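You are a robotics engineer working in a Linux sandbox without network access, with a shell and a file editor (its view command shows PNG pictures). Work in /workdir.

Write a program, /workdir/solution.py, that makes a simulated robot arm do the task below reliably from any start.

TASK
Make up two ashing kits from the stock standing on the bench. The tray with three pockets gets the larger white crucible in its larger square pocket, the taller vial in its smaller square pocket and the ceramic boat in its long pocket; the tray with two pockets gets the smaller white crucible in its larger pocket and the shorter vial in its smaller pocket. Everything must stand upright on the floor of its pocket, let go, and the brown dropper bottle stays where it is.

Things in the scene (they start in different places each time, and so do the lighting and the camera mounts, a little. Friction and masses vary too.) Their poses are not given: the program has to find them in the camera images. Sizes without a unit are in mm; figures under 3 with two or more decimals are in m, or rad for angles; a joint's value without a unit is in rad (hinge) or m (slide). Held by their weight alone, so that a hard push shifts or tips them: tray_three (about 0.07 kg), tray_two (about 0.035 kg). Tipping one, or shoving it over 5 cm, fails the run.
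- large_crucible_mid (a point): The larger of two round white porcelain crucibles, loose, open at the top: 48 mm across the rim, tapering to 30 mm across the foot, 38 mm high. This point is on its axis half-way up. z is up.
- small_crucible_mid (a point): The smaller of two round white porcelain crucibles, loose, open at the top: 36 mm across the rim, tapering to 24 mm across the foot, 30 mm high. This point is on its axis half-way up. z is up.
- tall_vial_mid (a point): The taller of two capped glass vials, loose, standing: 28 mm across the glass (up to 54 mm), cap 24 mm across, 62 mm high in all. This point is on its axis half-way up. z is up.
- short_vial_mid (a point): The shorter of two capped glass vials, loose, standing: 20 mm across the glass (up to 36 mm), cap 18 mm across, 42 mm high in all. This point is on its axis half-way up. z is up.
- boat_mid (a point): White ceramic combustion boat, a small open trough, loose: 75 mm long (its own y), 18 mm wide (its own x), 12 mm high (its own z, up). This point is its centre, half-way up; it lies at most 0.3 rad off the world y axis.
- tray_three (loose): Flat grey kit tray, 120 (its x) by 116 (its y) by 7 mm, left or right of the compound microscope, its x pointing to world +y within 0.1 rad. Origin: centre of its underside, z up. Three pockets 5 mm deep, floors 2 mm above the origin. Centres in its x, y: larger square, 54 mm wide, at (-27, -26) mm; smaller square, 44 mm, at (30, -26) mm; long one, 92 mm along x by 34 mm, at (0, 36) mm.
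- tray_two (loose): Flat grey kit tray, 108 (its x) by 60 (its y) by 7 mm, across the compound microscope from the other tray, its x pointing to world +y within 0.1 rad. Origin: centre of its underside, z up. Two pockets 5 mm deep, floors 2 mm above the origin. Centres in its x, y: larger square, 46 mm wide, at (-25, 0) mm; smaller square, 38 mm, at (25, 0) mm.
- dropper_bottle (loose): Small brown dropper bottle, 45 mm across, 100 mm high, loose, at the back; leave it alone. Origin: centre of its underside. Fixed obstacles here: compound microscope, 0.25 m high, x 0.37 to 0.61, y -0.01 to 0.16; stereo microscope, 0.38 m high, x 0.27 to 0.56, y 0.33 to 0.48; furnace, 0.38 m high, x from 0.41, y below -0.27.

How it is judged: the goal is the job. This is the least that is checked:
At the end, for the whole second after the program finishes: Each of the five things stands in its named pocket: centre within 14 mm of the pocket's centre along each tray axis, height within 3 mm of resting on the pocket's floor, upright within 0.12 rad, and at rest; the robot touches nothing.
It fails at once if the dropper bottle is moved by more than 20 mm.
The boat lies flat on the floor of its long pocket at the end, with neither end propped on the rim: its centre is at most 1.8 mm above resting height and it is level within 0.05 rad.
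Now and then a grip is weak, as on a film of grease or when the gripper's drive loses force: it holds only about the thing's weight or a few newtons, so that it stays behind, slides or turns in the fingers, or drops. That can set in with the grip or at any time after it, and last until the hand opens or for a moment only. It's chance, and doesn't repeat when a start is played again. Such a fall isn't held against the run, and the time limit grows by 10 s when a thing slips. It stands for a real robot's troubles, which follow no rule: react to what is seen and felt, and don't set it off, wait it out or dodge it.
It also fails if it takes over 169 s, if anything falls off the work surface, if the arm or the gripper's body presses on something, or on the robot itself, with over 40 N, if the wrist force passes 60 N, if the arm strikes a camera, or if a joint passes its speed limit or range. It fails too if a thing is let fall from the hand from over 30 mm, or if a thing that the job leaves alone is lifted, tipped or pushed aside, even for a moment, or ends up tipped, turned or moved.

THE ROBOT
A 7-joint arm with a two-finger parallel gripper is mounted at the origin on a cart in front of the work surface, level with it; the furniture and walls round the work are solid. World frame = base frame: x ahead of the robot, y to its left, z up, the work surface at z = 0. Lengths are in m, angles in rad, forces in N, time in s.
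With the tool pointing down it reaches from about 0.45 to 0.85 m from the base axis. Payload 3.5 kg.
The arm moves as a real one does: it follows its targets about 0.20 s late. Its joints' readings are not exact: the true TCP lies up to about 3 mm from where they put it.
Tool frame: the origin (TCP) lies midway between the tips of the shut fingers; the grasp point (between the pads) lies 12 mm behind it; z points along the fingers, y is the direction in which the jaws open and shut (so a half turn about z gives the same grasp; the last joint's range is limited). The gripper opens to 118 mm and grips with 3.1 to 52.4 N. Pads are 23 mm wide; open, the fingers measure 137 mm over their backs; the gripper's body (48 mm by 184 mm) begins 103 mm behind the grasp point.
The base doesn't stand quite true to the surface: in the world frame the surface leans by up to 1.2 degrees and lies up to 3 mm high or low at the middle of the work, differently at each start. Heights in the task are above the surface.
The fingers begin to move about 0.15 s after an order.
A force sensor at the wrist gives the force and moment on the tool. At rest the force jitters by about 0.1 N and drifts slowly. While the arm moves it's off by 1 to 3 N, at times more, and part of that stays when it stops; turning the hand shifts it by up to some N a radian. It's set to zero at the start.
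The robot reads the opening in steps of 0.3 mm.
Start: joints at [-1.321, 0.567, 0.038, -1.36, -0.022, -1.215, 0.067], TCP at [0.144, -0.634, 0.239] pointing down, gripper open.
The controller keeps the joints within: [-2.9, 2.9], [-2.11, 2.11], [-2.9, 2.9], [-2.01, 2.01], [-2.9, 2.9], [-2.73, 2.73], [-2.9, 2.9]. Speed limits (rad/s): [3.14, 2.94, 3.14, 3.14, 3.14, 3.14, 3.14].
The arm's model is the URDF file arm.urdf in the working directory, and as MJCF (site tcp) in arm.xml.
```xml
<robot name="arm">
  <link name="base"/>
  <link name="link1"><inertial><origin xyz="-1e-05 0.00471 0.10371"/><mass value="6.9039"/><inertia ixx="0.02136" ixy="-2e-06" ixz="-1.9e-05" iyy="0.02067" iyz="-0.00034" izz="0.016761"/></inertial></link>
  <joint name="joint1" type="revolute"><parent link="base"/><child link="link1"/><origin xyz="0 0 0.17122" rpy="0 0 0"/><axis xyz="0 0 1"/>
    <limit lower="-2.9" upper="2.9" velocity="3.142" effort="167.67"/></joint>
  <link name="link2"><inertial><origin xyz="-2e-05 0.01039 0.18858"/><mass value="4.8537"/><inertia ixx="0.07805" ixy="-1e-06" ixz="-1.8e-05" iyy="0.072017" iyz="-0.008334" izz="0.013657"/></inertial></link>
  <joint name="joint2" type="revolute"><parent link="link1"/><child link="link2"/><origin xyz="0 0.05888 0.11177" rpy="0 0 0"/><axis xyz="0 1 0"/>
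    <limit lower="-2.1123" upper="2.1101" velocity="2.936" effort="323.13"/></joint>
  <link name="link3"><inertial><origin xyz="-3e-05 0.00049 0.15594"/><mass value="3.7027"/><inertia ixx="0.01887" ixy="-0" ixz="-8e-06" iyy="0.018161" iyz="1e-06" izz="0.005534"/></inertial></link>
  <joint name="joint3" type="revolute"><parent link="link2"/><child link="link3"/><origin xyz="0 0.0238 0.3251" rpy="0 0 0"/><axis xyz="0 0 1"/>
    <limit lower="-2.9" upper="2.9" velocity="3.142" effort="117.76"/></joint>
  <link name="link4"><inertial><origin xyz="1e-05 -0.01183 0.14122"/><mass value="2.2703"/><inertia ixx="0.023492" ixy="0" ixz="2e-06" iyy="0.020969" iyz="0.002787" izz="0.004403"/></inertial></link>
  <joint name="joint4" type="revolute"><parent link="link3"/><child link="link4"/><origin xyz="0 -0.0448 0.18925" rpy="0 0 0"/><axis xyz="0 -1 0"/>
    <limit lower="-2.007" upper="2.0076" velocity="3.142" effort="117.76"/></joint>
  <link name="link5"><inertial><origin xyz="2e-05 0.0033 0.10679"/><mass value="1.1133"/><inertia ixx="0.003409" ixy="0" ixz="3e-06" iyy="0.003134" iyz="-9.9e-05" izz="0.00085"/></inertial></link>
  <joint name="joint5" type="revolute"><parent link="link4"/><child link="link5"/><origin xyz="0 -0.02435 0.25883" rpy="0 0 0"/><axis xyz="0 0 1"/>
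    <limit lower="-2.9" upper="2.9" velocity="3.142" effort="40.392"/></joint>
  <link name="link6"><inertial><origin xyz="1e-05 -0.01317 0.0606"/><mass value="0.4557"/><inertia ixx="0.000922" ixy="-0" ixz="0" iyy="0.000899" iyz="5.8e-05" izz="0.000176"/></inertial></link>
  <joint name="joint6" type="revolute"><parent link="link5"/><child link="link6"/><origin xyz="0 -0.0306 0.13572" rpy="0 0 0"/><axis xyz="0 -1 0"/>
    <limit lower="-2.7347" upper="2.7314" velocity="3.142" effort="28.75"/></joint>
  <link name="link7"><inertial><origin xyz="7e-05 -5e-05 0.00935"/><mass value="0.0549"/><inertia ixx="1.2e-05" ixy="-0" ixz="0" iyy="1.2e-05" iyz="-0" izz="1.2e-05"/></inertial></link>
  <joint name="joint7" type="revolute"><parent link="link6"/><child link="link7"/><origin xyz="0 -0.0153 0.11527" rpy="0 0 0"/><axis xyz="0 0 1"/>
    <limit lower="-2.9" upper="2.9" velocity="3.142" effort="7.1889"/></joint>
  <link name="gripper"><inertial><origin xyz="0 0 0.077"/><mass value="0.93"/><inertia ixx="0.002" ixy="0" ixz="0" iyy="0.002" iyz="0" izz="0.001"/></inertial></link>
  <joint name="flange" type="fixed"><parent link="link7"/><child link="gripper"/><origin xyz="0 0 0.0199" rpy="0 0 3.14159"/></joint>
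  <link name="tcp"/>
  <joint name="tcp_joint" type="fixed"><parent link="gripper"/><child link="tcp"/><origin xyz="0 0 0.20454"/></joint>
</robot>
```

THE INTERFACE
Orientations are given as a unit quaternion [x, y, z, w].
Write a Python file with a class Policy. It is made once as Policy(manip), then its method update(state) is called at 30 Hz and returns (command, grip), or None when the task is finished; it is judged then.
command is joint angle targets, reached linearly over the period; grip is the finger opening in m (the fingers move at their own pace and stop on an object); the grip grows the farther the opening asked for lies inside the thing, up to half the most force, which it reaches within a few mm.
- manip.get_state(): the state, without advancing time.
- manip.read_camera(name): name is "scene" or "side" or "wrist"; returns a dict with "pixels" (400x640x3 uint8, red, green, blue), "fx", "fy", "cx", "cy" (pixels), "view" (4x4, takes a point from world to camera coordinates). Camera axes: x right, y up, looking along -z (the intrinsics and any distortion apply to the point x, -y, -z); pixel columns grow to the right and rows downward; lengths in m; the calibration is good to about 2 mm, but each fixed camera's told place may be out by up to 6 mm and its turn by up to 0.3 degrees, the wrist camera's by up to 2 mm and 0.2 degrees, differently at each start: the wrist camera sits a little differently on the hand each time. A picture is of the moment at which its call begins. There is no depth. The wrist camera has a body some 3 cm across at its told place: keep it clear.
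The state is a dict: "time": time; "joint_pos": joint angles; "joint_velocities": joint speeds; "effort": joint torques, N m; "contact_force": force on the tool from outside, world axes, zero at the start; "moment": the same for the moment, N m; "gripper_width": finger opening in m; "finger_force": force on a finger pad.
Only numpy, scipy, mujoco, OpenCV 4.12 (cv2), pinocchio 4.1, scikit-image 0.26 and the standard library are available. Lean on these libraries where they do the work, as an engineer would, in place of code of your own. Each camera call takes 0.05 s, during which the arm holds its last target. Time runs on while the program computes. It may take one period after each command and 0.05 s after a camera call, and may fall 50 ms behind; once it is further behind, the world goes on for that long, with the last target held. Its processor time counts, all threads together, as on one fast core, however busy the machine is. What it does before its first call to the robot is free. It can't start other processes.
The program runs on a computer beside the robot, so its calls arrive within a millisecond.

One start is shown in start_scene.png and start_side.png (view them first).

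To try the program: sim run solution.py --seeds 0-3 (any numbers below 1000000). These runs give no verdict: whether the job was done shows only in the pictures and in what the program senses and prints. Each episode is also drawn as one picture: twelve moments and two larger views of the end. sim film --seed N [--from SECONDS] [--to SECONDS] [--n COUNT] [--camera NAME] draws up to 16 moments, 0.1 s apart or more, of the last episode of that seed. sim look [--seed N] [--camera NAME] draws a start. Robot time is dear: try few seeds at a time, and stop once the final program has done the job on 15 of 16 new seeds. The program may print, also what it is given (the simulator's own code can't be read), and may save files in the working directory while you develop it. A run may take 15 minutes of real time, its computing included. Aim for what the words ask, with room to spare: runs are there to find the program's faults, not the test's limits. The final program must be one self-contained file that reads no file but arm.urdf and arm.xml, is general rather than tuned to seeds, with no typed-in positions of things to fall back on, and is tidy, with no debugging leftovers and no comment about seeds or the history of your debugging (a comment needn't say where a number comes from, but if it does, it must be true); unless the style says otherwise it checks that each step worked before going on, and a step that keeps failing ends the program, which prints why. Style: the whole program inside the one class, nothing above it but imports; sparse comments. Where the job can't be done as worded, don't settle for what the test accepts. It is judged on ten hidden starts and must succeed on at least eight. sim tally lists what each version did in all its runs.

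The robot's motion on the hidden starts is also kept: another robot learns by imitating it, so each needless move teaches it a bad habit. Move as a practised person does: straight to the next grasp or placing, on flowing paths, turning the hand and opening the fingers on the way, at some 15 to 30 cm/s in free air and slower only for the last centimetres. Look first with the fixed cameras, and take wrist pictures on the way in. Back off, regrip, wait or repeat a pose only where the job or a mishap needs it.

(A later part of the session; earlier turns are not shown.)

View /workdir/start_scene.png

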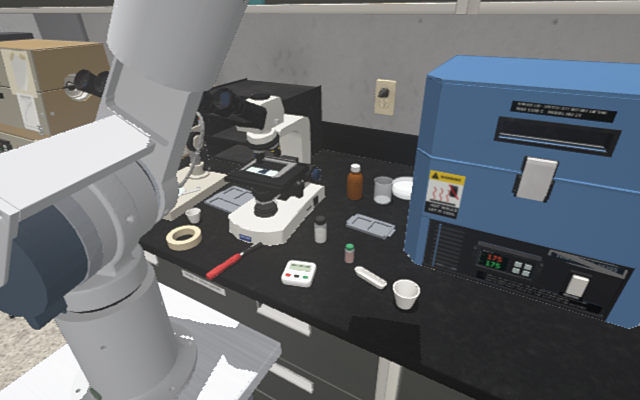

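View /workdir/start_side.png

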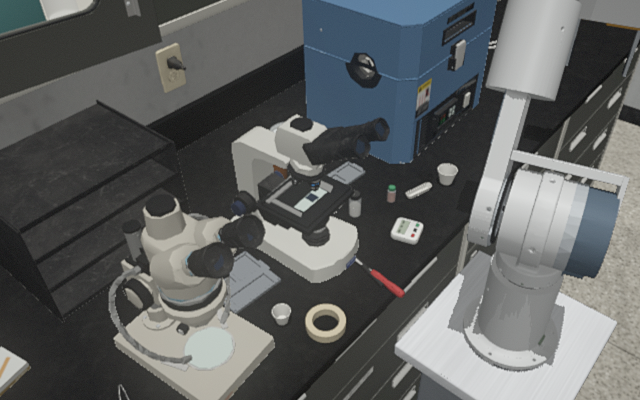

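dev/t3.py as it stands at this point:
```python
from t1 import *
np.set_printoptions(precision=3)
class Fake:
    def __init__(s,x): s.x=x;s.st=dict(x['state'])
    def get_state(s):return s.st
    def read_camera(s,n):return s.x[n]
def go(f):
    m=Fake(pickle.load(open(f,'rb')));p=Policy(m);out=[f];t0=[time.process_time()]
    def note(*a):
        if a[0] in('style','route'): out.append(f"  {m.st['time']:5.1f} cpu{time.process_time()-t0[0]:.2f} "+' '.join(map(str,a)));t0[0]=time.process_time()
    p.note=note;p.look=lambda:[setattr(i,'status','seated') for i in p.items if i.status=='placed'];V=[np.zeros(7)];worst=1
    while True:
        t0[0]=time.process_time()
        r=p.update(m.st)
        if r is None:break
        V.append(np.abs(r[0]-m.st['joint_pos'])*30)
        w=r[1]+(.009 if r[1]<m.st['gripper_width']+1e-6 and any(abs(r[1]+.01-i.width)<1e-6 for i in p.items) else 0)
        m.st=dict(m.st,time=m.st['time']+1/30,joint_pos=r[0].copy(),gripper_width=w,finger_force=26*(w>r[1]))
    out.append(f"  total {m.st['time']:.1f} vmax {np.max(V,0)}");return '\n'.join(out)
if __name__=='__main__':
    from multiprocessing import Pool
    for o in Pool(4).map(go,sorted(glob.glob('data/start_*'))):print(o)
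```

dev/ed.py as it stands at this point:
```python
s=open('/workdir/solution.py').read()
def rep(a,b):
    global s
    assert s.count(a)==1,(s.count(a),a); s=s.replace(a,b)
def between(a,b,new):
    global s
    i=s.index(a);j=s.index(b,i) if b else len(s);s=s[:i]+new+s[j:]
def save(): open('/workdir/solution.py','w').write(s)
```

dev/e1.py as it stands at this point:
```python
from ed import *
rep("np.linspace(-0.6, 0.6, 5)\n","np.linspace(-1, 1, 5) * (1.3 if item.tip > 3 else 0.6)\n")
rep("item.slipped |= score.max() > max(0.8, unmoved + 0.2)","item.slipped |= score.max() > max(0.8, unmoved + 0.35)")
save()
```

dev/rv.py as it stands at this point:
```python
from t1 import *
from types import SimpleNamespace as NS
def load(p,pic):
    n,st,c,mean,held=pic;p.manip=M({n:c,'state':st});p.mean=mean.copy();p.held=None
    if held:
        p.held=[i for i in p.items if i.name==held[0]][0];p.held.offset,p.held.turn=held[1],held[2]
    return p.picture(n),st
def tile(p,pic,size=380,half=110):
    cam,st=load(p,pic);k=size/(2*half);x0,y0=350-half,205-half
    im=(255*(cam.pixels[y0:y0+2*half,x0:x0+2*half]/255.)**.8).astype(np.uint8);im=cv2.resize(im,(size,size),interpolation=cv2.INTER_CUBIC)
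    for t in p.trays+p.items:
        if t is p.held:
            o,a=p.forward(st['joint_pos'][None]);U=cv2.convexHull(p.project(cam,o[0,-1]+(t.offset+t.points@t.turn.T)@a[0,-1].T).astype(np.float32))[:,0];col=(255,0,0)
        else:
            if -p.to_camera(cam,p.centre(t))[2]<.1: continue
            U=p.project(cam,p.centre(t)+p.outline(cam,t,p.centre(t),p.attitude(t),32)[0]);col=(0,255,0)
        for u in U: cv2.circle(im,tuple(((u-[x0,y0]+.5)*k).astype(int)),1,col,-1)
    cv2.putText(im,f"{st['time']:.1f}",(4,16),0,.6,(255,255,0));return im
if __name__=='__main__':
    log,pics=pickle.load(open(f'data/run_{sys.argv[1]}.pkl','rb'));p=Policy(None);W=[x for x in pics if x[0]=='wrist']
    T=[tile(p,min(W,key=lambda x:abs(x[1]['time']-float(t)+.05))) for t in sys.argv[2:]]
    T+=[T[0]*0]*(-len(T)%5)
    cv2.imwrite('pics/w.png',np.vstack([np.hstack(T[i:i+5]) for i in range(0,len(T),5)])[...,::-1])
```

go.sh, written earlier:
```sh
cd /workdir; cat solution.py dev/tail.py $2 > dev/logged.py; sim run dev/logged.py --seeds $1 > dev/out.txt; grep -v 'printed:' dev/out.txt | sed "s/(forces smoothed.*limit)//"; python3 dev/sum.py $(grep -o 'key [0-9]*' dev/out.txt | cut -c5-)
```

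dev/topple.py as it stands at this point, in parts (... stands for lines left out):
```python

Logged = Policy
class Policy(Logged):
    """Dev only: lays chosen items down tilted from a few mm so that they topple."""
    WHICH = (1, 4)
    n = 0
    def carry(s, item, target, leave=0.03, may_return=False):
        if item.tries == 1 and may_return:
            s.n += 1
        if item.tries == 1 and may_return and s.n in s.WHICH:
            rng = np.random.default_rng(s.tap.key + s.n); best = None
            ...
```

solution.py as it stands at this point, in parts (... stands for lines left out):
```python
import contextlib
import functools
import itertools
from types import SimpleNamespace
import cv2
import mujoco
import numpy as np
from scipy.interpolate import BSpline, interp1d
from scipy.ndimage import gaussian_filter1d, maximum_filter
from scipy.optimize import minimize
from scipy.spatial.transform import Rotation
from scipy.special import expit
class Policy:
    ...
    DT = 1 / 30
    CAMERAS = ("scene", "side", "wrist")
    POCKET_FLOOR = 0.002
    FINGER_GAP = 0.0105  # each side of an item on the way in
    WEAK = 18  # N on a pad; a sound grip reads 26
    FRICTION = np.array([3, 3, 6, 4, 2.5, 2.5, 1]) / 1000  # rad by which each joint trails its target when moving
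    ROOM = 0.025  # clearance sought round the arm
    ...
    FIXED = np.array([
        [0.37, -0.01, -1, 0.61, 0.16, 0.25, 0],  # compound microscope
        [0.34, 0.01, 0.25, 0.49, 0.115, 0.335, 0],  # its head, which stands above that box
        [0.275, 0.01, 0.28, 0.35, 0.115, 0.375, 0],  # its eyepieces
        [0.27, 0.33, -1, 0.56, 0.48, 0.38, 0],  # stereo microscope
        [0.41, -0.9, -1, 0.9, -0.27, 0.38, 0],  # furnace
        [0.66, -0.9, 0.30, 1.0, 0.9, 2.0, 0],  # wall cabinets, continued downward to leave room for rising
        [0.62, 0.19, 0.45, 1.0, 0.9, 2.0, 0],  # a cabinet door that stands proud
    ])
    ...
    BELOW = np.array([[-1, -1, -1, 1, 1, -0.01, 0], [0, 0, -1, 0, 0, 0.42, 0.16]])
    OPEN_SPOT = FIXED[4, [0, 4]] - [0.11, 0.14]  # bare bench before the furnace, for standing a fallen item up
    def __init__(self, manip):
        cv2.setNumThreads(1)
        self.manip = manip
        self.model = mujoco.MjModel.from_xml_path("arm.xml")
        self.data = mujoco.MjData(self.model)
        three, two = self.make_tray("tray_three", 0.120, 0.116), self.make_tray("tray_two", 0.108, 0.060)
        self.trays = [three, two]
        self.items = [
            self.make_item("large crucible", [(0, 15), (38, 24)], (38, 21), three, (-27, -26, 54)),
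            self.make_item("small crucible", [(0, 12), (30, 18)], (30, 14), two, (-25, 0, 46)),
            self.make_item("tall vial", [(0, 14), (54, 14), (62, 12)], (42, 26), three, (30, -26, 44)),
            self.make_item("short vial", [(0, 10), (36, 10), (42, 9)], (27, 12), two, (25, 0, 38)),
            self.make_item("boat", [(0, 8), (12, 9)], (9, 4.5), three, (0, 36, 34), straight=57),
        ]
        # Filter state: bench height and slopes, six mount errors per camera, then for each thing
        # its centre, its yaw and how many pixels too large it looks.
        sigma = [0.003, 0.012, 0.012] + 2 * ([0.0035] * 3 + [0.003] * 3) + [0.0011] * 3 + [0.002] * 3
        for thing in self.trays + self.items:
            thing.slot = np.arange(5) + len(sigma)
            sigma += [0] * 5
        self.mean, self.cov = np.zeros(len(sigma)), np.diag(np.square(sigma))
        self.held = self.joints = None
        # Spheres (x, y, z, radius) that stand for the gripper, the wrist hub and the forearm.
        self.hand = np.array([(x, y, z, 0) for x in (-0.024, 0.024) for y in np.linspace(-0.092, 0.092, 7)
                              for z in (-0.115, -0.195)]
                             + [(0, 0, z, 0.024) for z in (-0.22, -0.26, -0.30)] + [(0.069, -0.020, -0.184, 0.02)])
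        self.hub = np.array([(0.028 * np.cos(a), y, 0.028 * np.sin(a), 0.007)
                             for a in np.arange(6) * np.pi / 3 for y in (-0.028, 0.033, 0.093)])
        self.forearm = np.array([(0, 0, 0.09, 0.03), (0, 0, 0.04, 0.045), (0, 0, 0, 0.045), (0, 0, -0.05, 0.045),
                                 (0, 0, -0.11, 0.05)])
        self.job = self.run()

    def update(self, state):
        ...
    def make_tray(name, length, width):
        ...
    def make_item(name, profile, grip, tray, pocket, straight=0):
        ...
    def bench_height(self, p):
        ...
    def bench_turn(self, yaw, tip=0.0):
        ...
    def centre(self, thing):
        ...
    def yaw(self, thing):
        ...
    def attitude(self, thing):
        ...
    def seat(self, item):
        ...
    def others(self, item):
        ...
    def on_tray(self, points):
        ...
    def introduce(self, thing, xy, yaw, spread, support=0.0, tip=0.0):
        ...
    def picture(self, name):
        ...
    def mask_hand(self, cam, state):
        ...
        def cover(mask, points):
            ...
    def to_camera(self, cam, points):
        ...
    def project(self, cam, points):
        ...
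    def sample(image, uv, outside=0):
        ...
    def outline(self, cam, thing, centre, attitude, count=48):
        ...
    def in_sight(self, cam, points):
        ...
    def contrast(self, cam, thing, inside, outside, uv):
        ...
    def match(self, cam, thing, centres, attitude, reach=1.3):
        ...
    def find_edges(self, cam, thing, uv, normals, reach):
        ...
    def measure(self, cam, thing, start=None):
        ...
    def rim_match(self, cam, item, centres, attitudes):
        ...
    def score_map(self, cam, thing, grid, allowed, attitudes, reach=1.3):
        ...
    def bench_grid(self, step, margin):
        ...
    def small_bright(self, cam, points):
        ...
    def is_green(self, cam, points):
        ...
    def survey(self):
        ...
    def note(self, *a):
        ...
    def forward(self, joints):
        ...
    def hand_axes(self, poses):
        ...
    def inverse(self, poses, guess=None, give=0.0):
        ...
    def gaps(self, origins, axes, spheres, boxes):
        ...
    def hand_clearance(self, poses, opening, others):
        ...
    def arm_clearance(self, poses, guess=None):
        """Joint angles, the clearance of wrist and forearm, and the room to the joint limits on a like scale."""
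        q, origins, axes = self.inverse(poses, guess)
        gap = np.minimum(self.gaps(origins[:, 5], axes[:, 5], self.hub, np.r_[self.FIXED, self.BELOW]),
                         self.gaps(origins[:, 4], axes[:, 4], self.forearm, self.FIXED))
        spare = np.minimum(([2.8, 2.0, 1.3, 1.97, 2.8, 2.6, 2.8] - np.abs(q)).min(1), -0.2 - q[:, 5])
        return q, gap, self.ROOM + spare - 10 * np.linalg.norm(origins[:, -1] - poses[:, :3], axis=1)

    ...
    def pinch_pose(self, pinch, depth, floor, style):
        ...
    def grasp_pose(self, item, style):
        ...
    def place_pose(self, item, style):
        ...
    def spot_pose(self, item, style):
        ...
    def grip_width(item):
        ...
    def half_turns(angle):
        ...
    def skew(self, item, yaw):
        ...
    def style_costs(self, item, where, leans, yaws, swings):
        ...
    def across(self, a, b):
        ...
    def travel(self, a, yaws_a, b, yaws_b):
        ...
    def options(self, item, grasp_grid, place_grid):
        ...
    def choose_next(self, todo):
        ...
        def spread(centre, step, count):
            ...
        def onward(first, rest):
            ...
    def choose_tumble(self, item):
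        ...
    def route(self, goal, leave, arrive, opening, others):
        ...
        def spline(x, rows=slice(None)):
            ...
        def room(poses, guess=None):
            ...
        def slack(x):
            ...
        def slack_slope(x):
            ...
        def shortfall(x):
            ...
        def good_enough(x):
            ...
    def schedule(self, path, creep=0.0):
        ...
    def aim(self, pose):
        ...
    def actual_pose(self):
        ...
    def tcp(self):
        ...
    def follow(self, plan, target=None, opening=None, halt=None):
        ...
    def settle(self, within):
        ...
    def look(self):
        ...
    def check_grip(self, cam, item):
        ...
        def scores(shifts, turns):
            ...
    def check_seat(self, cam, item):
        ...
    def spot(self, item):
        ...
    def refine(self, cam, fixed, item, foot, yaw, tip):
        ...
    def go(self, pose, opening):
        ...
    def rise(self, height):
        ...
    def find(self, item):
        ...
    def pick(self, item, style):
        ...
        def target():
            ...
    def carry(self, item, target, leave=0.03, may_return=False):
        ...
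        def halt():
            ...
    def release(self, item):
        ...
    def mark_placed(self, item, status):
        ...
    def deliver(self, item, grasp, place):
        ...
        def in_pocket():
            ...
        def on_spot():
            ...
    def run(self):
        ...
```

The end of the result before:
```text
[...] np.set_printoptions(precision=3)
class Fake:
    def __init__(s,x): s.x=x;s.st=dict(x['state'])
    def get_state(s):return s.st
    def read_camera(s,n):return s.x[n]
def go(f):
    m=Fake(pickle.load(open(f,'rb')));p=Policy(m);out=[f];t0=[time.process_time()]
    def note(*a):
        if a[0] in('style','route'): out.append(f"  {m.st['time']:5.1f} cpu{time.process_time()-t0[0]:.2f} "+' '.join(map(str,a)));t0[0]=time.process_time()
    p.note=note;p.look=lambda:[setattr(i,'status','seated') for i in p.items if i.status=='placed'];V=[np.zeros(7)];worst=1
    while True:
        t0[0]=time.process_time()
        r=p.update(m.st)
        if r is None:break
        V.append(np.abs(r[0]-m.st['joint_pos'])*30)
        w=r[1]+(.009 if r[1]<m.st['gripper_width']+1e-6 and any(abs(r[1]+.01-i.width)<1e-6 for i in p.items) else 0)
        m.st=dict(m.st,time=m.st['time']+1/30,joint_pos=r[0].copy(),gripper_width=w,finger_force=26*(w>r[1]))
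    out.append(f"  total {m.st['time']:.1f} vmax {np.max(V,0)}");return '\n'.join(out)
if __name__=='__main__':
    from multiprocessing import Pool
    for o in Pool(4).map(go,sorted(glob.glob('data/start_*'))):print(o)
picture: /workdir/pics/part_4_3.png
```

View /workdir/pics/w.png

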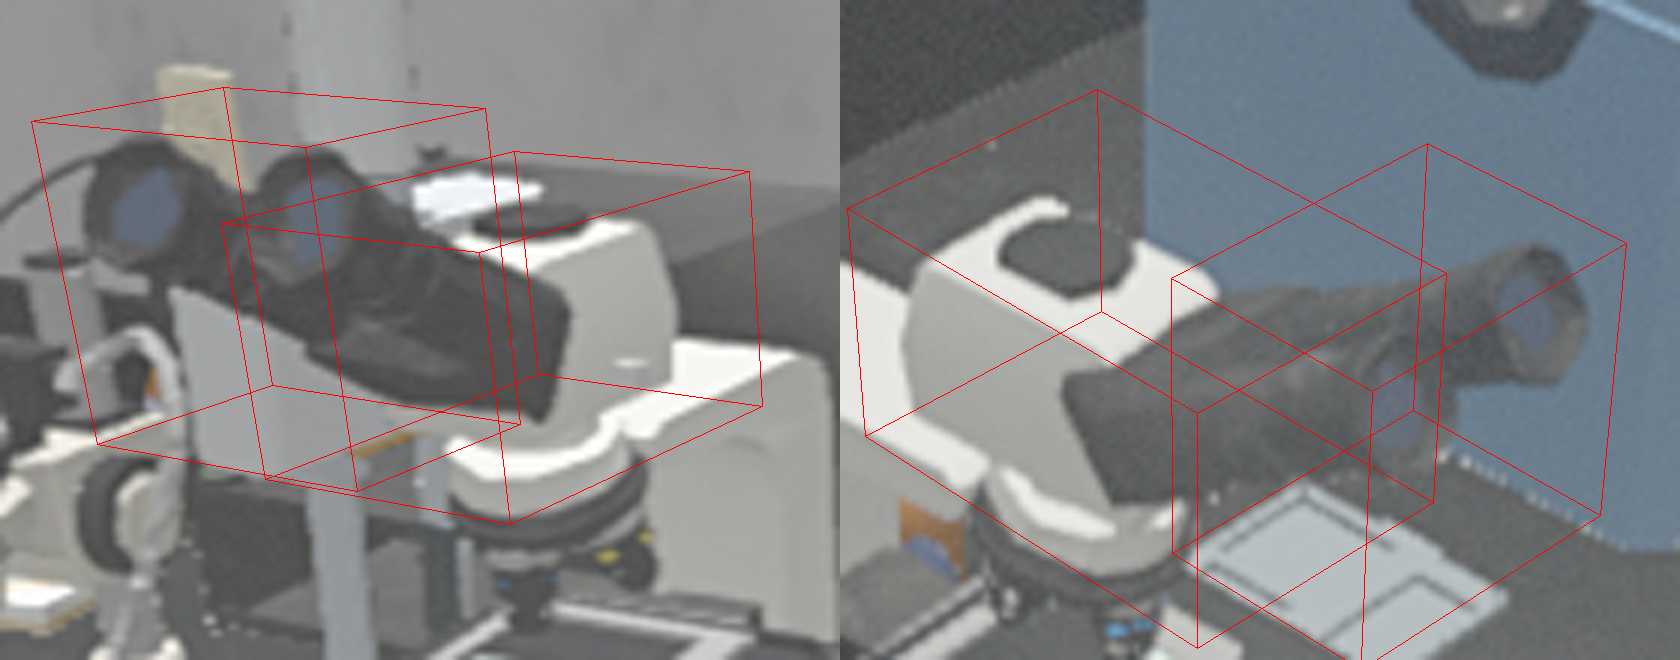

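```bash
cd /workdir && export OMP_NUM_THREADS=1; python3 dev/t3.py > /tmp/before.txt; cat > dev/e1.py <<'E'
from ed import *
rep('''        self.job = self.run()
''','''        self.upper_arm = np.array([(0, 0, z, 0.056) for z in (-0.12, -0.08, -0.04, -0.01)]
                                  + [(0, 0.035, z, 0.035) for z in (0.04, 0.09)] + [(0, -0.04, 0.189, 0.065)]
                                  + [(0.045 * np.cos(a), 0.08, 0.189 + 0.045 * np.sin(a), 0.015)
                                     for a in np.arange(8) * np.pi / 4])
        self.job = self.run()
''')
rep("the gripper, the wrist hub and the forearm.","the gripper, the wrist hub, the forearm and the upper arm.")
rep('''        gap = np.minimum(self.gaps(origins[:, 5], axes[:, 5], self.hub, np.r_[self.FIXED, self.BELOW]),
                         self.gaps(origins[:, 4], axes[:, 4], self.forearm, self.FIXED))
''','''        gap = np.min([self.gaps(origins[:, 5], axes[:, 5], self.hub, np.r_[self.FIXED, self.BELOW]),
                      self.gaps(origins[:, 4], axes[:, 4], self.forearm, self.FIXED),
                      self.gaps(origins[:, 2], axes[:, 2], self.upper_arm, self.FIXED)], 0)
''')
rep("the clearance of wrist and forearm, and","the arm's clearance, and")
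save()
E
python3 dev/e1.py; python3 dev/t3.py > /tmp/after.txt; paste -d'\n' <(grep -h -E 'total|Stop' /tmp/before.txt) <(grep -h -E 'total|Stop' /tmp/after.txt); grep -E 'style|data' /tmp/after.txt; grep route /tmp/after.txt | awk '{print}' | sort -k6 -n -r | head -20
```

```text
  total 37.8 vmax [1.971 1.622 2.826 0.947 2.28  1.274 2.813]
  total 37.8 vmax [1.971 1.458 2.826 0.947 2.28  1.274 2.813]
  total 37.8 vmax [2.008 1.468 2.333 0.898 2.369 1.478 2.796]
  total 38.0 vmax [1.68  1.468 2.333 0.929 2.369 0.986 2.796]
  total 36.5 vmax [2.198 1.093 2.531 0.905 2.235 1.322 2.838]
  total 36.6 vmax [2.199 1.093 2.533 0.921 2.236 1.322 2.838]
  total 42.4 vmax [2.41  1.337 2.064 0.978 2.022 1.346 2.797]
  total 42.4 vmax [2.41  1.337 2.025 0.978 1.814 1.098 2.797]
  total 37.9 vmax [2.065 1.42  2.805 0.953 2.478 1.133 2.837]
  total 38.0 vmax [2.08  1.234 2.806 0.968 2.522 1.024 2.815]
  total 36.9 vmax [1.842 1.54  2.456 0.964 2.728 0.913 2.791]
  total 36.8 vmax [1.842 1.287 2.456 0.964 2.728 0.899 2.791]
  total 42.2 vmax [1.636 1.383 1.841 0.897 2.503 1.125 2.792]
  total 41.9 vmax [1.996 1.463 2.529 0.963 2.39  1.948 2.787]
  total 38.0 vmax [2.127 1.274 2.789 0.919 2.766 1.185 2.856]
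  total 37.8 vmax [2.127 1.274 2.789 0.914 2.766 1.185 2.856]
  total 36.4 vmax [1.581 1.417 2.494 1.134 2.79  1.712 2.809]
  total 36.4 vmax [1.642 1.268 2.489 1.134 2.784 1.712 2.834]
  total 37.7 vmax [2.221 1.467 2.857 0.907 2.804 1.199 2.818]
  total 37.7 vmax [2.221 1.467 2.857 0.907 2.804 1.199 2.817]
  total 37.0 vmax [1.593 1.509 2.273 0.905 2.758 1.206 2.803]
  total 37.5 vmax [2.201 1.306 2.563 0.924 2.394 1.203 2.781]
  total 36.5 vmax [1.552 1.546 2.273 1.107 1.982 1.039 2.784]
  total 36.4 vmax [1.579 1.101 2.273 1.107 1.976 1.039 2.786]
data/start_39776.pkl
    0.0 cpu1.89 style tall vial [ 0.314 -0.26   0.    -0.79 ] [-1.257 -0.26   0.    -0.57 ] 8.2
    7.6 cpu0.06 style short vial [-1.885 -0.369  0.    -1.03 ] [ 1.805 -0.347  0.    -0.49 ] 19.3
   16.3 cpu0.04 style boat [ 1.911 -0.173  0.    -0.95 ] [ 1.48  -0.173  0.     0.14 ] 7.0
   23.9 cpu0.05 style large crucible [ 1.571 -0.109  0.    -0.57 ] [ 1.571 -0.109  0.     0.3  ] 2.3
   29.2 cpu0.05 style small crucible [ 1.731 -0.216  0.    -0.49 ] [ 1.571 -0.173  0.    -0.49 ] 12.9
data/start_55990.pkl
    0.0 cpu1.88 style tall vial [ 0.468 -0.303  0.    -0.65 ] [ 0.862 -0.303  0.    -0.49 ] 7.2
    7.2 cpu0.03 style boat [ 1.339 -0.021  0.    -0.73 ] [ 1.484 -0.021  0.    -0.49 ] 2.0
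   12.7 cpu0.03 style small crucible [ 1.965 -0.238  0.    -0.36 ] [ 1.571 -0.173  0.    -0.49 ] 15.2
   20.1 cpu0.05 style large crucible [ 1.805 -0.217  0.    -1.03 ] [-2.045 -0.217  0.    -0.12 ] 9.0
   28.4 cpu0.03 style short vial [-1.885 -0.369  0.    -1.03 ] [ 1.805 -0.347  0.    -0.49 ] 15.7
data/start_64822.pkl
    0.0 cpu1.80 style short vial [ 0.314 -0.282  0.    -0.73 ] [ 0.314 -0.282  0.    -0.49 ] 6.2
    6.9 cpu0.05 style small crucible [ 0.    -0.022  0.    -0.65 ] [ 1.097 -0.022  0.    -0.28 ] 12.5
   13.3 cpu0.04 style boat [ 1.55  -0.151  0.    -0.57 ] [ 1.531 -0.173  0.    -0.65 ] 10.4
   20.9 cpu0.05 style large crucible [ 1.725 -0.151  0.    -1.03 ] [ 1.571 -0.108  0.    -0.49 ] 8.0
   26.2 cpu0.03 style tall vial [ 1.651 -0.325  0.    -0.49 ] [ 1.731 -0.325  0.    -0.49 ] 9.8
data/start_66933.pkl
    0.0 cpu1.67 style tall vial [ 0.548 -0.412  0.    -0.65 ] [ 1.571 -0.412  0.    -0.49 ] 19.3
    8.9 cpu0.06 style short vial [ 1.965 -0.217  0.    -0.95 ] [ 1.731 -0.217  0.    -0.04 ] 6.9
   16.7 cpu0.04 style boat [ 1.404 -0.217  0.    -0.49 ] [ 1.628 -0.239  0.    -0.49 ] 19.2
   24.5 cpu0.06 style small crucible [ 1.805 -0.325  0.    -0.36 ] [-0.862 -0.325  0.    -0.49 ] 10.0
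   33.2 cpu0.06 style large crucible [-1.965 -0.26   0.    -1.04 ] [ 1.571 -0.217  0.    -0.49 ] 19.7
data/start_67790.pkl
    0.0 cpu1.80 style short vial [ 0.468 -0.347  0.    -0.57 ] [ 1.805 -0.347  0.    -0.49 ] 12.5
    8.8 cpu0.05 style boat [ 1.877 -0.195  0.    -0.95 ] [-1.68  -0.195  0.    -0.49 ] 10.7
   16.8 cpu0.05 style tall vial [-1.571  0.043  0.    -0.79 ] [-1.417  0.043  0.     0.14 ] 2.0
   22.3 cpu0.05 style large crucible [-0.154  0.044  0.    -0.57 ] [1.097 0.044 0.    0.14 ] 11.5
   29.3 cpu0.05 style small crucible [ 1.257 -0.13   0.    -0.57 ] [ 1.491 -0.13   0.    -0.95 ] 6.6
data/start_68458.pkl
    0.0 cpu1.71 style small crucible [ 0.08  -0.195  0.    -0.87 ] [ 1.571 -0.152  0.    -0.49 ] 18.1
    8.6 cpu0.06 style tall vial [ 1.725 -0.173  0.    -1.03 ] [-1.411 -0.173  0.    -0.36 ] 7.9
   16.3 cpu0.04 style boat [-1.701  0.     0.    -0.95 ] [-1.599  0.     0.    -0.49 ] 2.7
   22.1 cpu0.05 style large crucible [-1.725 -0.195  0.    -1.03 ] [-1.725 -0.195  0.    -0.28 ] 2.3
   27.5 cpu0.05 style short vial [-1.805 -0.369  0.    -0.95 ] [ 1.411 -0.347  0.    -0.49 ] 18.2
data/start_68459.pkl
    0.0 cpu1.32 style small crucible [ 0.468 -0.346  0.    -0.73 ] [-0.628 -0.346  0.    -0.49 ] 8.5
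    7.1 cpu0.04 style large crucible [-1.491 -0.044  0.    -1.11 ] [ 1.571 -0.065  0.     0.46 ] 9.7
   15.0 cpu0.03 style boat [ 1.369 -0.152  0.    -0.73 ] [ 1.66  -0.152  0.    -0.79 ] 11.3
   24.7 cpu0.03 style short vial [ 1.725 -0.195  0.    -1.03 ] [-1.725 -0.195  0.    -0.36 ] 7.9
   32.3 cpu0.04 style tall vial [-1.805 -0.39   0.    -1.03 ] [ 1.731 -0.347  0.    -0.49 ] 21.1
data/start_80142.pkl
    0.0 cpu1.56 style large crucible [ 0.314 -0.304  0.    -0.81 ] [-0.862 -0.304  0.    -0.49 ] 8.0
    7.2 cpu0.06 style small crucible [-1.491 -0.044  0.    -0.95 ] [ 1.571 -0.065  0.     0.38 ] 11.2
   15.1 cpu0.04 style boat [ 1.788 -0.173  0.    -0.95 ] [ 1.496 -0.173  0.     0.14 ] 12.8
   23.0 cpu0.04 style tall vial [ 1.651  0.     0.    -0.57 ] [1.417 0.    0.    0.14 ] 4.7
   28.8 cpu0.05 style short vial [ 1.257 -0.217  0.    -0.49 ] [ 1.885 -0.26   0.    -0.79 ] 13.0
data/start_83028.pkl
    0.0 cpu1.86 style large crucible [ 0.314 -0.195  0.    -0.87 ] [ 1.571 -0.13   0.    -0.49 ] 18.4
    8.6 cpu0.06 style short vial [-1.725  0.043  0.    -0.79 ] [-1.725  0.043  0.    -0.36 ] 6.4
   16.2 cpu0.06 style small crucible [-1.885 -0.195  0.    -0.95 ] [-1.885 -0.195  0.    -0.36 ] 2.4
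   21.6 cpu0.04 style boat [-1.778 -0.173  0.    -1.03 ] [ 1.597 -0.173  0.    -0.49 ] 21.2
   29.9 cpu0.06 style tall vial [ 1.965 -0.238  0.    -1.04 ] [ 1.885 -0.282  0.    -0.79 ] 7.3
data/start_84723.pkl
    0.0 cpu1.40 style large crucible [ 0.314 -0.238  0.    -0.79 ] [-0.942 -0.238  0.    -0.49 ] 7.5
    7.2 cpu0.04 style small crucible [-0.942 -0.087  0.    -1.03 ] [ 1.571 -0.087  0.     0.3  ] 7.7
   15.0 cpu0.03 style boat [ 1.808 -0.173  0.    -0.95 ] [ 1.489 -0.173  0.     0.14 ] 12.8
   22.9 cpu0.03 style tall vial [ 1.571  0.044  0.    -0.73 ] [1.731 0.044 0.    0.14 ] 4.2
   28.7 cpu0.03 style short vial [ 1.805 -0.282  0.    -0.36 ] [ 1.805 -0.282  0.    -0.49 ] 7.0
data/start_85060.pkl
    0.0 cpu1.29 style short vial [ 0.314 -0.26   0.    -0.73 ] [ 1.731 -0.26   0.    -0.49 ] 11.6
    8.7 cpu0.06 style tall vial [ 2.039 -0.217  0.    -0.95 ] [ 0.474 -0.217  0.    -0.49 ] 7.2
   16.4 cpu0.03 style large crucible [ 0.     0.043  0.    -0.57 ] [1.097 0.043 0.    0.14 ] 10.8
   23.0 cpu0.04 style boat [-1.301  0.     0.    -0.95 ] [-1.548  0.     0.    -0.49 ] 5.4
   28.8 cpu0.03 style small crucible [-1.491 -0.044  0.    -0.95 ] [ 1.571 -0.065  0.     0.3  ] 9.6
data/start_92035.pkl
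    0.0 cpu1.73 style small crucible [ 0.08  -0.195  0.    -0.87 ] [ 1.571 -0.108  0.    -0.49 ] 25.3
    8.6 cpu0.05 style boat [ 1.838 -0.152  0.    -0.95 ] [ 1.629 -0.152  0.    -0.49 ] 9.5
   16.3 cpu0.05 style large crucible [ 1.651 -0.065  0.    -0.57 ] [ 1.651 -0.065  0.     0.14 ] 1.5
   21.6 cpu0.04 style tall vial [ 1.651 -0.022  0.    -0.57 ] [ 1.651 -0.022  0.    -0.2  ] 10.0
   27.6 cpu0.05 style short vial [ 1.651 -0.26   0.    -0.49 ] [ 1.731 -0.26   0.    -0.49 ] 6.7
   22.0 cpu0.32 route 0.42 0.402 0.005 [0.02  0.029 0.04 ] [0.027 0.029]
    9.1 cpu0.21 route 0.42 0.418 0.005 [0.02  0.027 0.068] [0.026 0.027]
   29.7 cpu0.31 route 0.42 0.402 0.004 [0.021 0.025 0.062] [0.03  0.021]
   10.6 cpu0.72 route 0.33 0.334 0.004 [0.021 0.025 0.045] [0.025 0.042]
    2.4 cpu0.28 route 0.42 0.416 0.004 [0.02  0.018 0.034] [0.018 0.021]
   34.5 cpu0.23 route 0.42 0.412 0.003 [0.008 0.034 0.019] [0.008 0.023]
   31.1 cpu0.32 route 0.42 0.397 0.003 [0.016 0.016 0.054] [0.016 0.02 ]
   30.5 cpu0.31 route 0.42 0.393 0.003 [0.014 0.035 0.023] [0.014 0.021]
   29.9 cpu0.37 route 0.42 0.411 0.003 [0.022 0.035 0.082] [0.028 0.024]
   28.3 cpu0.37 route 0 0.086 0.003 [0.025 0.022 0.022] [0.025 0.022]
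   25.0 cpu0.08 route 0 0.088 0.003 [0.018 0.03  0.027] [0.018 0.028]
   23.8 cpu0.36 route 0.42 0.385 0.003 [0.01  0.021 0.014] [0.01  0.022]
   23.0 cpu0.07 route 0 0.1 0.003 [0.018 0.027 0.036] [0.02  0.018]
   18.9 cpu0.30 route 0.42 0.402 0.003 [0.022 0.02  0.079] [0.022 0.02 ]
   18.6 cpu0.37 route 0.42 0.406 0.003 [0.015 0.011 0.025] [0.011 0.015]
   18.2 cpu0.46 route 0.42 0.361 0.003 [0.022 0.025 0.035] [0.025 0.029]
   17.1 cpu0.21 route 0.42 0.398 0.003 [0.022 0.023 0.029] [0.023 0.029]
   15.2 cpu0.41 route 0.42 0.386 0.003 [0.021 0.021 0.061] [0.022 0.021]
   15.1 cpu0.28 route 0 0.078 0.003 [0.022 0.018 0.028] [0.018 0.021]
    9.9 cpu0.33 route 0.42 0.389 0.003 [0.01  0.037 0.013] [0.01  0.022]
```

```bash
cd /workdir && export OMP_NUM_THREADS=1; grep route /tmp/after.txt | sed 's/[][]/ /g' | awk '{print $8, $7, $9, $1}' | sort -n | head -8; echo; grep route /tmp/after.txt | sed 's/[][]/ /g' | awk '{print $7,$8,$9, $1}' | sort -n | head -8; python3 dev/t4.py | grep -c fallen; sed -i 's/WHICH = (1, 4)/WHICH = (1, 3, 4, 5)/' dev/topple.py; time bash dev/go.sh 8,10 dev/topple.py
```

```text
0.011 0.015 0.025 18.6
0.011 0.023 0.024 16.7
0.016 0.016 0.054 31.1
0.016 0.016 0.059 28.8
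0.016 0.018 0.024 2.4
0.016 0.018 0.053 0.0
0.018 0.02 0.034 2.4
0.018 0.02 0.051 0.0

0.008 0.02 0.016 23.8
0.008 0.021 0.024 33.2
0.008 0.028 0.023 32.3
0.008 0.033 0.025 35.3
0.008 0.033 0.026 21.6
0.008 0.034 0.019 34.5
0.01 0.021 0.014 23.8
0.01 0.023 0.047 8.9
13
seed 8: ran (57.71 s, 4.69 s of it while the program computed)
  peaks : {'wrist_N': 13.02, 'joint_speed': 0.55}
    key 92035
seed 10: ran (69.48 s, 5.42 s of it while the program computed)
  peaks : {'wrist_N': 15.98, 'joint_speed': 0.55}
    key 80142
seed 8 drawn, picture: /workdir/pics/film_32_8.png
seed 10 drawn, picture: /workdir/pics/film_32_10.png
2 run
== 92035
  3.28 event topple small crucible [ 0.3437 -0.3036  0.0356  0.5055 -0.8667  0.2225 -0.7597]
  7.46 event found small crucible 1.093 [ 0.34  -0.321  0.019] 4.134 0.0 1.373
  7.46 event found small crucible 0.545 [ 0.339 -0.323  0.02 ] -0.15 0.0 3.142
  7.46 event found small crucible 0.541 [ 0.482 -0.142  0.022] 1.521 0.005 1.373
  7.46 event found small crucible 0.49 [ 0.486 -0.201  0.023] 0.1 0.005 1.373
  7.53 event tumble small crucible 3.177525583219701 [-2.4242  0.6     0.     -0.5   ] [ 0.8    -0.6534  0.     -0.5   ]
 15.22 placed small crucible False [ 0.0005 -0.0009  0.0008] | F 7 pickF 4 minff 26.1 dw 0.0 
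 15.22 event down True [ 0.3038 -0.4075  0.028 ]
 17.88 event found small crucible 1.12 [ 0.304 -0.418  0.019] -0.15 0.0 0
 17.88 event found small crucible 0.583 [ 0.298 -0.418  0.019] 0.992 0.0 1.373
 17.88 event found small crucible 0.474 [ 0.291 -0.122  0.019] 1.735 0.0 1.373
 17.88 event found small crucible 0.431 [ 0.289 -0.118  0.019] 5.177 0.0 1.373
 24.73 placed small crucible False [-0.      0.     -0.0013] | F 9 pickF 4 minff 26.2 dw 0.0 1.0/1.0 1.0/1.0 1.0/1.0 0.88/0.88 0.64/0.64 0.7/0.7 0.56/0.67 0.98/0.98
 27.54 placed boat False [-0.1489  0.3985  0.0063] | F 7 pickF 8 minff 0.0 dw 6.2 
 27.54 event dropped True [0.3475 0.2473 0.0185]
 29.21 event found boat 1.106 [0.35  0.251 0.01 ] 0.25 0.0 0
 29.21 event found boat 0.994 [0.351 0.25  0.01 ] 0.25 0.0 3.142
 29.21 event found boat 0.898 [0.352 0.251 0.012] 3.406 0.0 1.488
 29.21 event found boat 0.857 [0.349 0.248 0.012] 0.264 0.0 1.488
 31.41 event skew -0.06 0.0 1.0
 32.21 event skew 0.02 0.001 0.91
 33.46 event skew -0.02 0.0 0.93
 35.02 placed boat False [-0.     -0.0001  0.0009] | F 14 pickF 5 minff 25.1 dw 0.0 1.0/1.0 1.0/1.0 0.92/0.92 0.91/0.93 0.83/0.83 0.98/0.98 0.91/0.91 0.58/0.58
 38.23 event topple large crucible False
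 40.45 placed large crucible False [ 0.0005 -0.0002  0.0003] | F 9 pickF 4 minff 26.2 dw 0.0 1.0/1.0 0.87/0.87 0.98/0.98
 44.16 event topple tall vial False
 46.67 placed tall vial False [0.002  0.0004 0.0001] | F 11 pickF 4 minff 26.2 dw 0.0 0.81/0.89 0.77/0.86 0.92/0.97
 50.67 event topple short vial False
 54.98 placed short vial False [-0.0002  0.0004 -0.0013] | F 11 pickF 3 minff 26.2 dw 0.0 0.77/0.78 0.67/0.78 0.67/0.76 0.64/0.8 0.69/0.76 0.73/0.76 0.6/0.73
   seats small crucible: n1 first0.86 min0.86 [0. 0.] boat: n8 first0.48 min0.28 [ 2.05 -3.1 ] large crucible: n1 first0.92 min0.92 [1.6 0.1] tall vial: n1 first0.97 min0.97 [2.1 2.4] short vial: n1 first0.78 min0.78 [0. 0.]
== 80142
  4.02 event topple large crucible [ 0.3465 -0.3048  0.0401  0.1677 -0.9529  0.2507 -0.5923]
  7.79 event found large crucible 1.093 [ 0.328 -0.317  0.019] 3.82 0.0 1.338
  7.79 event found large crucible 0.571 [ 0.5   -0.139  0.024] 1.257 0.005 1.338
  7.79 event found large crucible 0.469 [ 0.327 -0.318  0.019] -0.15 0.0 3.142
  7.79 event found large crucible 0.4 [ 0.505 -0.134  0.024] 4.548 0.005 1.338
  7.87 event tumble large crucible 0.37987552762346577 [-2.4799  0.6     0.     -0.5   ] [ 0.8    -0.6182  0.     -0.5   ]
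 15.56 placed large crucible False [ 0.0008 -0.0009  0.0012] | F 8 pickF 4 minff 26.2 dw 0.0 
 15.56 event down True [ 0.3039 -0.4075  0.0319]
 18.19 event found large crucible 1.119 [ 0.294 -0.417  0.019] -0.15 0.0 0
 18.19 event found large crucible 0.55 [ 0.293 -0.116  0.022] 1.621 0.0 1.338
 18.19 event found large crucible 0.505 [ 0.316 -0.11   0.022] 2.099 0.0 1.338
 18.19 event found large crucible 0.433 [ 0.293 -0.117  0.023] -0.15 0.0 0
 24.07 placed large crucible False [0.0017 0.     0.0043] | F 17 pickF 3 minff 5.0 dw 1.6 0.92/0.92 0.92/0.92 0.78/0.84 0.85/0.85 0.94/0.94 0.83/0.83
 24.07 event down True [ 0.5714 -0.1915  0.0306]
 31.02 placed small crucible False [ 0.0002 -0.     -0.0001] | F 11 pickF 4 minff 26.2 dw 0.0 1.0/1.0 0.39/0.49 0.77/0.8 1.0/1.0 0.65/0.67 0.59/0.6 0.62/0.69 0.67/0.67
 33.62 event topple boat [ 0.3616  0.2427  0.036   1.6404 -0.151   0.1056 -0.883 ]
 36.96 event found boat 1.018 [0.342 0.24  0.015] 0.05 0.0 0
 36.96 event found boat 0.972 [0.342 0.24  0.015] 0.05 0.0 3.142
 36.96 event found boat 0.968 [0.342 0.241 0.017] 3.192 0.0 1.488
 36.96 event found boat 0.7 [0.343 0.241 0.017] 6.433 0.0 1.488
 43.04 placed boat False [ 0.     -0.     -0.0005] | F 12 pickF 4 minff 25.3 dw 0.0 0.94/0.95 0.9/0.94 0.72/0.79 0.43/0.67(0.006,0.18) 0.62/0.62 0.56/0.58 0.5/0.5 0.57/0.65
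 46.50 event topple tall vial False
 46.73 placed tall vial False [-0.204  -0.1027 -0.002 ] | F 2 pickF 4 minff 13.8 dw 0.0 
 46.73 event weak True [ 0.3685 -0.2354  0.0277]
 51.27 placed tall vial True [-0.0004  0.0001 -0.007 ] | F 2 pickF 4 minff 13.8 dw 0.0 0.74/0.77
 51.27 event down True [ 0.3687 -0.2346  0.0198]
 52.99 event found tall vial 0.936 [ 0.369 -0.233  0.034] -0.15 0.0 0
 52.99 event found tall vial 0.52 [ 0.498 -0.134  0.021] 1.571 0.005 1.571
 52.99 event found tall vial 0.462 [ 0.499 -0.183  0.02 ] 4.662 0.005 1.571
 52.99 event found tall vial 0.4 [ 0.286 -0.108  0.019] 1.835 0.0 1.571
 57.13 placed tall vial False [ 0.0001 -0.0001 -0.0003] | F 11 pickF 4 minff 26.2 dw 0.0 0.76/0.76 0.74/0.76 0.79/0.79
 61.49 event topple short vial False
 66.33 placed short vial False [-0.0001  0.0002 -0.0028] | F 10 pickF 3 minff 26.2 dw 0.0 0.99/0.99 0.99/0.99 0.99/0.99 0.98/0.98 0.8/0.96 0.97/0.98 0.97/0.97 0.96/0.98
   seats large crucible: n1 first0.75 min0.75 [8.4 4.3] small crucible: n3 first0.59 min0.44 [-0.1  1.5] boat: n8 first0.5 min0.31 [ 0.3  -3.15] tall vial: n1 first0.78 min0.78 [-1.   1.2] short vial: n1 first0.83 min0.83 [-0.1  1.2]

real	4m51.688s
user	0m0.467s
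sys	0m0.341s
```

View /workdir/pics/film_32_10.png

```bash
cd /workdir && grep -E 'seat' data/run_80142.txt data/run_92035.txt | cut -c10-; python3 - <<'E'
import pickle,numpy as np
log,p=pickle.load(open(f'data/run_80142.pkl','rb'))
print([(round(l[0]['time'],2),round(l[0]['finger_force'],1),round(l[0]['gripper_width']*1e3,1)) for l in log if 20<l[0]['time']<24.2 and l[3] and l[0]['finger_force']<25])
print([(round(l[0]['time'],2),round(l[0]['finger_force'],1),round(l[0]['gripper_width']*1e3,1),round(l[0]['contact_force'][2],1)) for l in log if 46.2<l[0]['time']<51.4 and l[3]][::4])
E
python3 dev/rv.py 80142 21 22 23 23.5 25 25.5 43.6 44 44.5 67.5
```

View /workdir/pics/w.png

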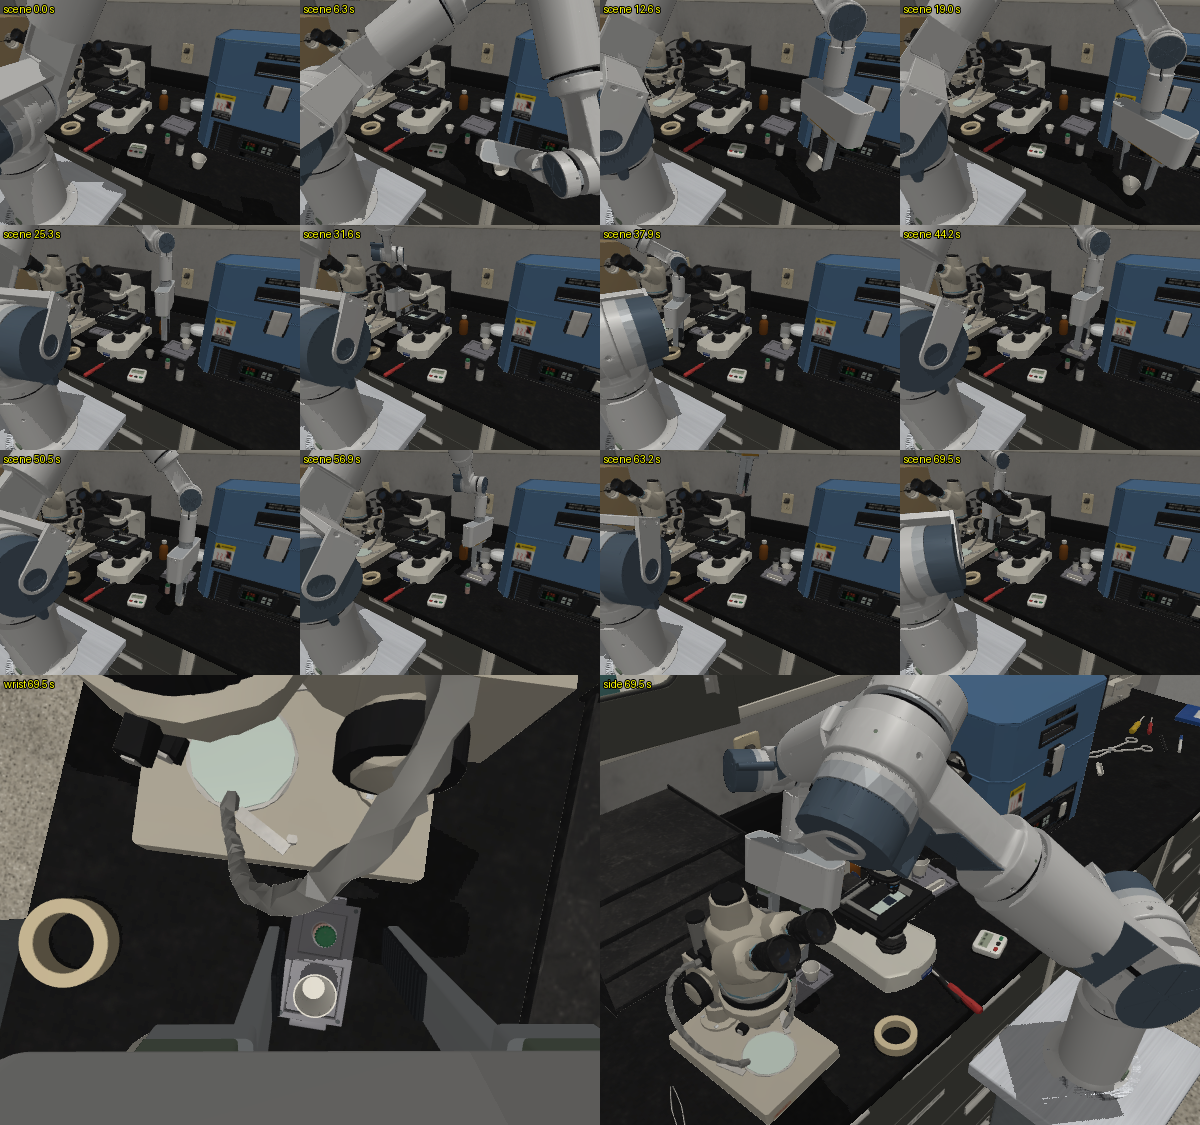

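```text
80142.txt: 24.96 seat large crucible 0.75 [0.0084 0.0043] 0.92 0.19
80142.txt: 31.95 seat small crucible 0.59 [-0.0001  0.0015] 1.0 0.26
80142.txt: 43.98 seat boat 0.5 [ 0.0009 -0.0051] 1.0 0.36
80142.txt: 43.98 seat boat 0.43 [-0.0003 -0.005 ] 1.0 0.3
80142.txt: 43.98 seat boat 0.61 [ 0.0012 -0.0013] 1.0 0.36
80142.txt: 43.98 seat boat 0.33 [-0.0016 -0.0049] 1.0 0.25
80142.txt: 43.98 seat boat 0.52 [ 0.0024 -0.0014] 1.0 0.36
80142.txt: 43.98 seat boat 0.31 [-0.0042 -0.006 ] 1.0 0.23
80142.txt: 43.98 seat boat 0.4 [0.0018 0.0074] 1.0 0.28
80142.txt: 44.33 seat boat 0.78 [-0.0011  0.0026] 1.0 0.52
80142.txt: 58.88 seat tall vial 0.78 [-0.001   0.0012] 1.0 0.23
80142.txt: 64.62 seat small crucible 0.44 [-0.0001  0.0015] 0.67 0.23
80142.txt: 67.62 seat short vial 0.83 [-0.0001  0.0012] 1.0 0.18
80142.txt: 68.03 seat small crucible 0.77 [-0.0001  0.0015] 0.83 0.18
92035.txt: 25.62 seat small crucible 0.86 [0. 0.] 1.0 0.23
92035.txt: 35.91 seat boat 0.48 [ 0.0053 -0.0047] 1.0 0.31
92035.txt: 35.91 seat boat 0.34 [ 0.0015 -0.0049] 1.0 0.25
92035.txt: 35.91 seat boat 0.34 [ 0.004  -0.0048] 1.0 0.24
92035.txt: 35.91 seat boat 0.41 [ 0.0026 -0.0011] 1.0 0.19
92035.txt: 35.91 seat boat 0.33 [ 0.0028 -0.0048] 1.0 0.19
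92035.txt: 35.91 seat boat 0.28 [0.0008 0.0076] 1.0 0.17
92035.txt: 35.91 seat boat 0.3 [-0.0037 -0.0015] 1.0 0.16
92035.txt: 36.39 seat boat 0.98 [-0.0001  0.0012] 0.73 0.61
92035.txt: 41.33 seat large crucible 0.92 [0.0016 0.0001] 0.96 0.17
92035.txt: 47.62 seat tall vial 0.97 [0.0021 0.0024] 1.0 0.16
92035.txt: 56.26 seat short vial 0.78 [0. 0.] 1.0 0.16
[(21.02, 14.7, 46.0), (21.06, 5.0, 46.7)]
[(46.53, 13.8, 27.4, np.float64(1.0)), (46.67, 13.8, 27.4, np.float64(0.9)), (46.94, 13.8, 27.4, np.float64(0.1)), (47.08, 13.8, 27.4, np.float64(-0.4)), (47.21, 13.8, 27.4, np.float64(-0.1)), (47.34, 13.8, 27.4, np.float64(-0.0)), (47.48, 13.8, 27.4, np.float64(-0.0)), (47.61, 13.8, 27.4, np.float64(-0.6)), (47.74, 13.8, 27.4, np.float64(-0.5)), (47.88, 13.8, 27.4, np.float64(0.6)), (48.01, 13.8, 27.4, np.float64(1.0)), (48.14, 13.8, 27.4, np.float64(0.8)), (48.27, 13.8, 27.4, np.float64(-0.3)), (48.41, 13.8, 27.4, np.float64(-0.5)), (48.54, 13.8, 27.4, np.float64(0.2)), (48.67, 13.8, 27.4, np.float64(-0.3)), (48.81, 13.8, 27.4, np.float64(-0.3)), (48.94, 13.8, 27.4, np.float64(-0.1)), (49.08, 13.8, 27.4, np.float64(0.4)), (49.21, 13.8, 27.4, np.float64(0.1)), (49.34, 13.8, 27.4, np.float64(0.3)), (49.48, 13.8, 27.4, np.float64(0.0)), (49.61, 13.8, 27.4, np.float64(0.0)), (49.74, 13.8, 27.4, np.float64(0.4)), (49.88, 13.8, 27.4, np.float64(0.2)), (50.01, 13.8, 27.4, np.float64(-0.2)), (50.14, 13.8, 27.4, np.float64(0.9)), (50.27, 13.8, 27.4, np.float64(1.4)), (50.41, 13.8, 27.4, np.float64(1.2)), (50.54, 13.8, 27.4, np.float64(1.9)), (50.67, 13.8, 27.4, np.float64(1.5)), (50.81, 13.8, 27.4, np.float64(1.4)), (50.94, 13.8, 27.4, np.float64(1.4)), (51.08, 13.8, 27.4, np.float64(1.4)), (51.21, 13.8, 27.4, np.float64(1.1))]
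```

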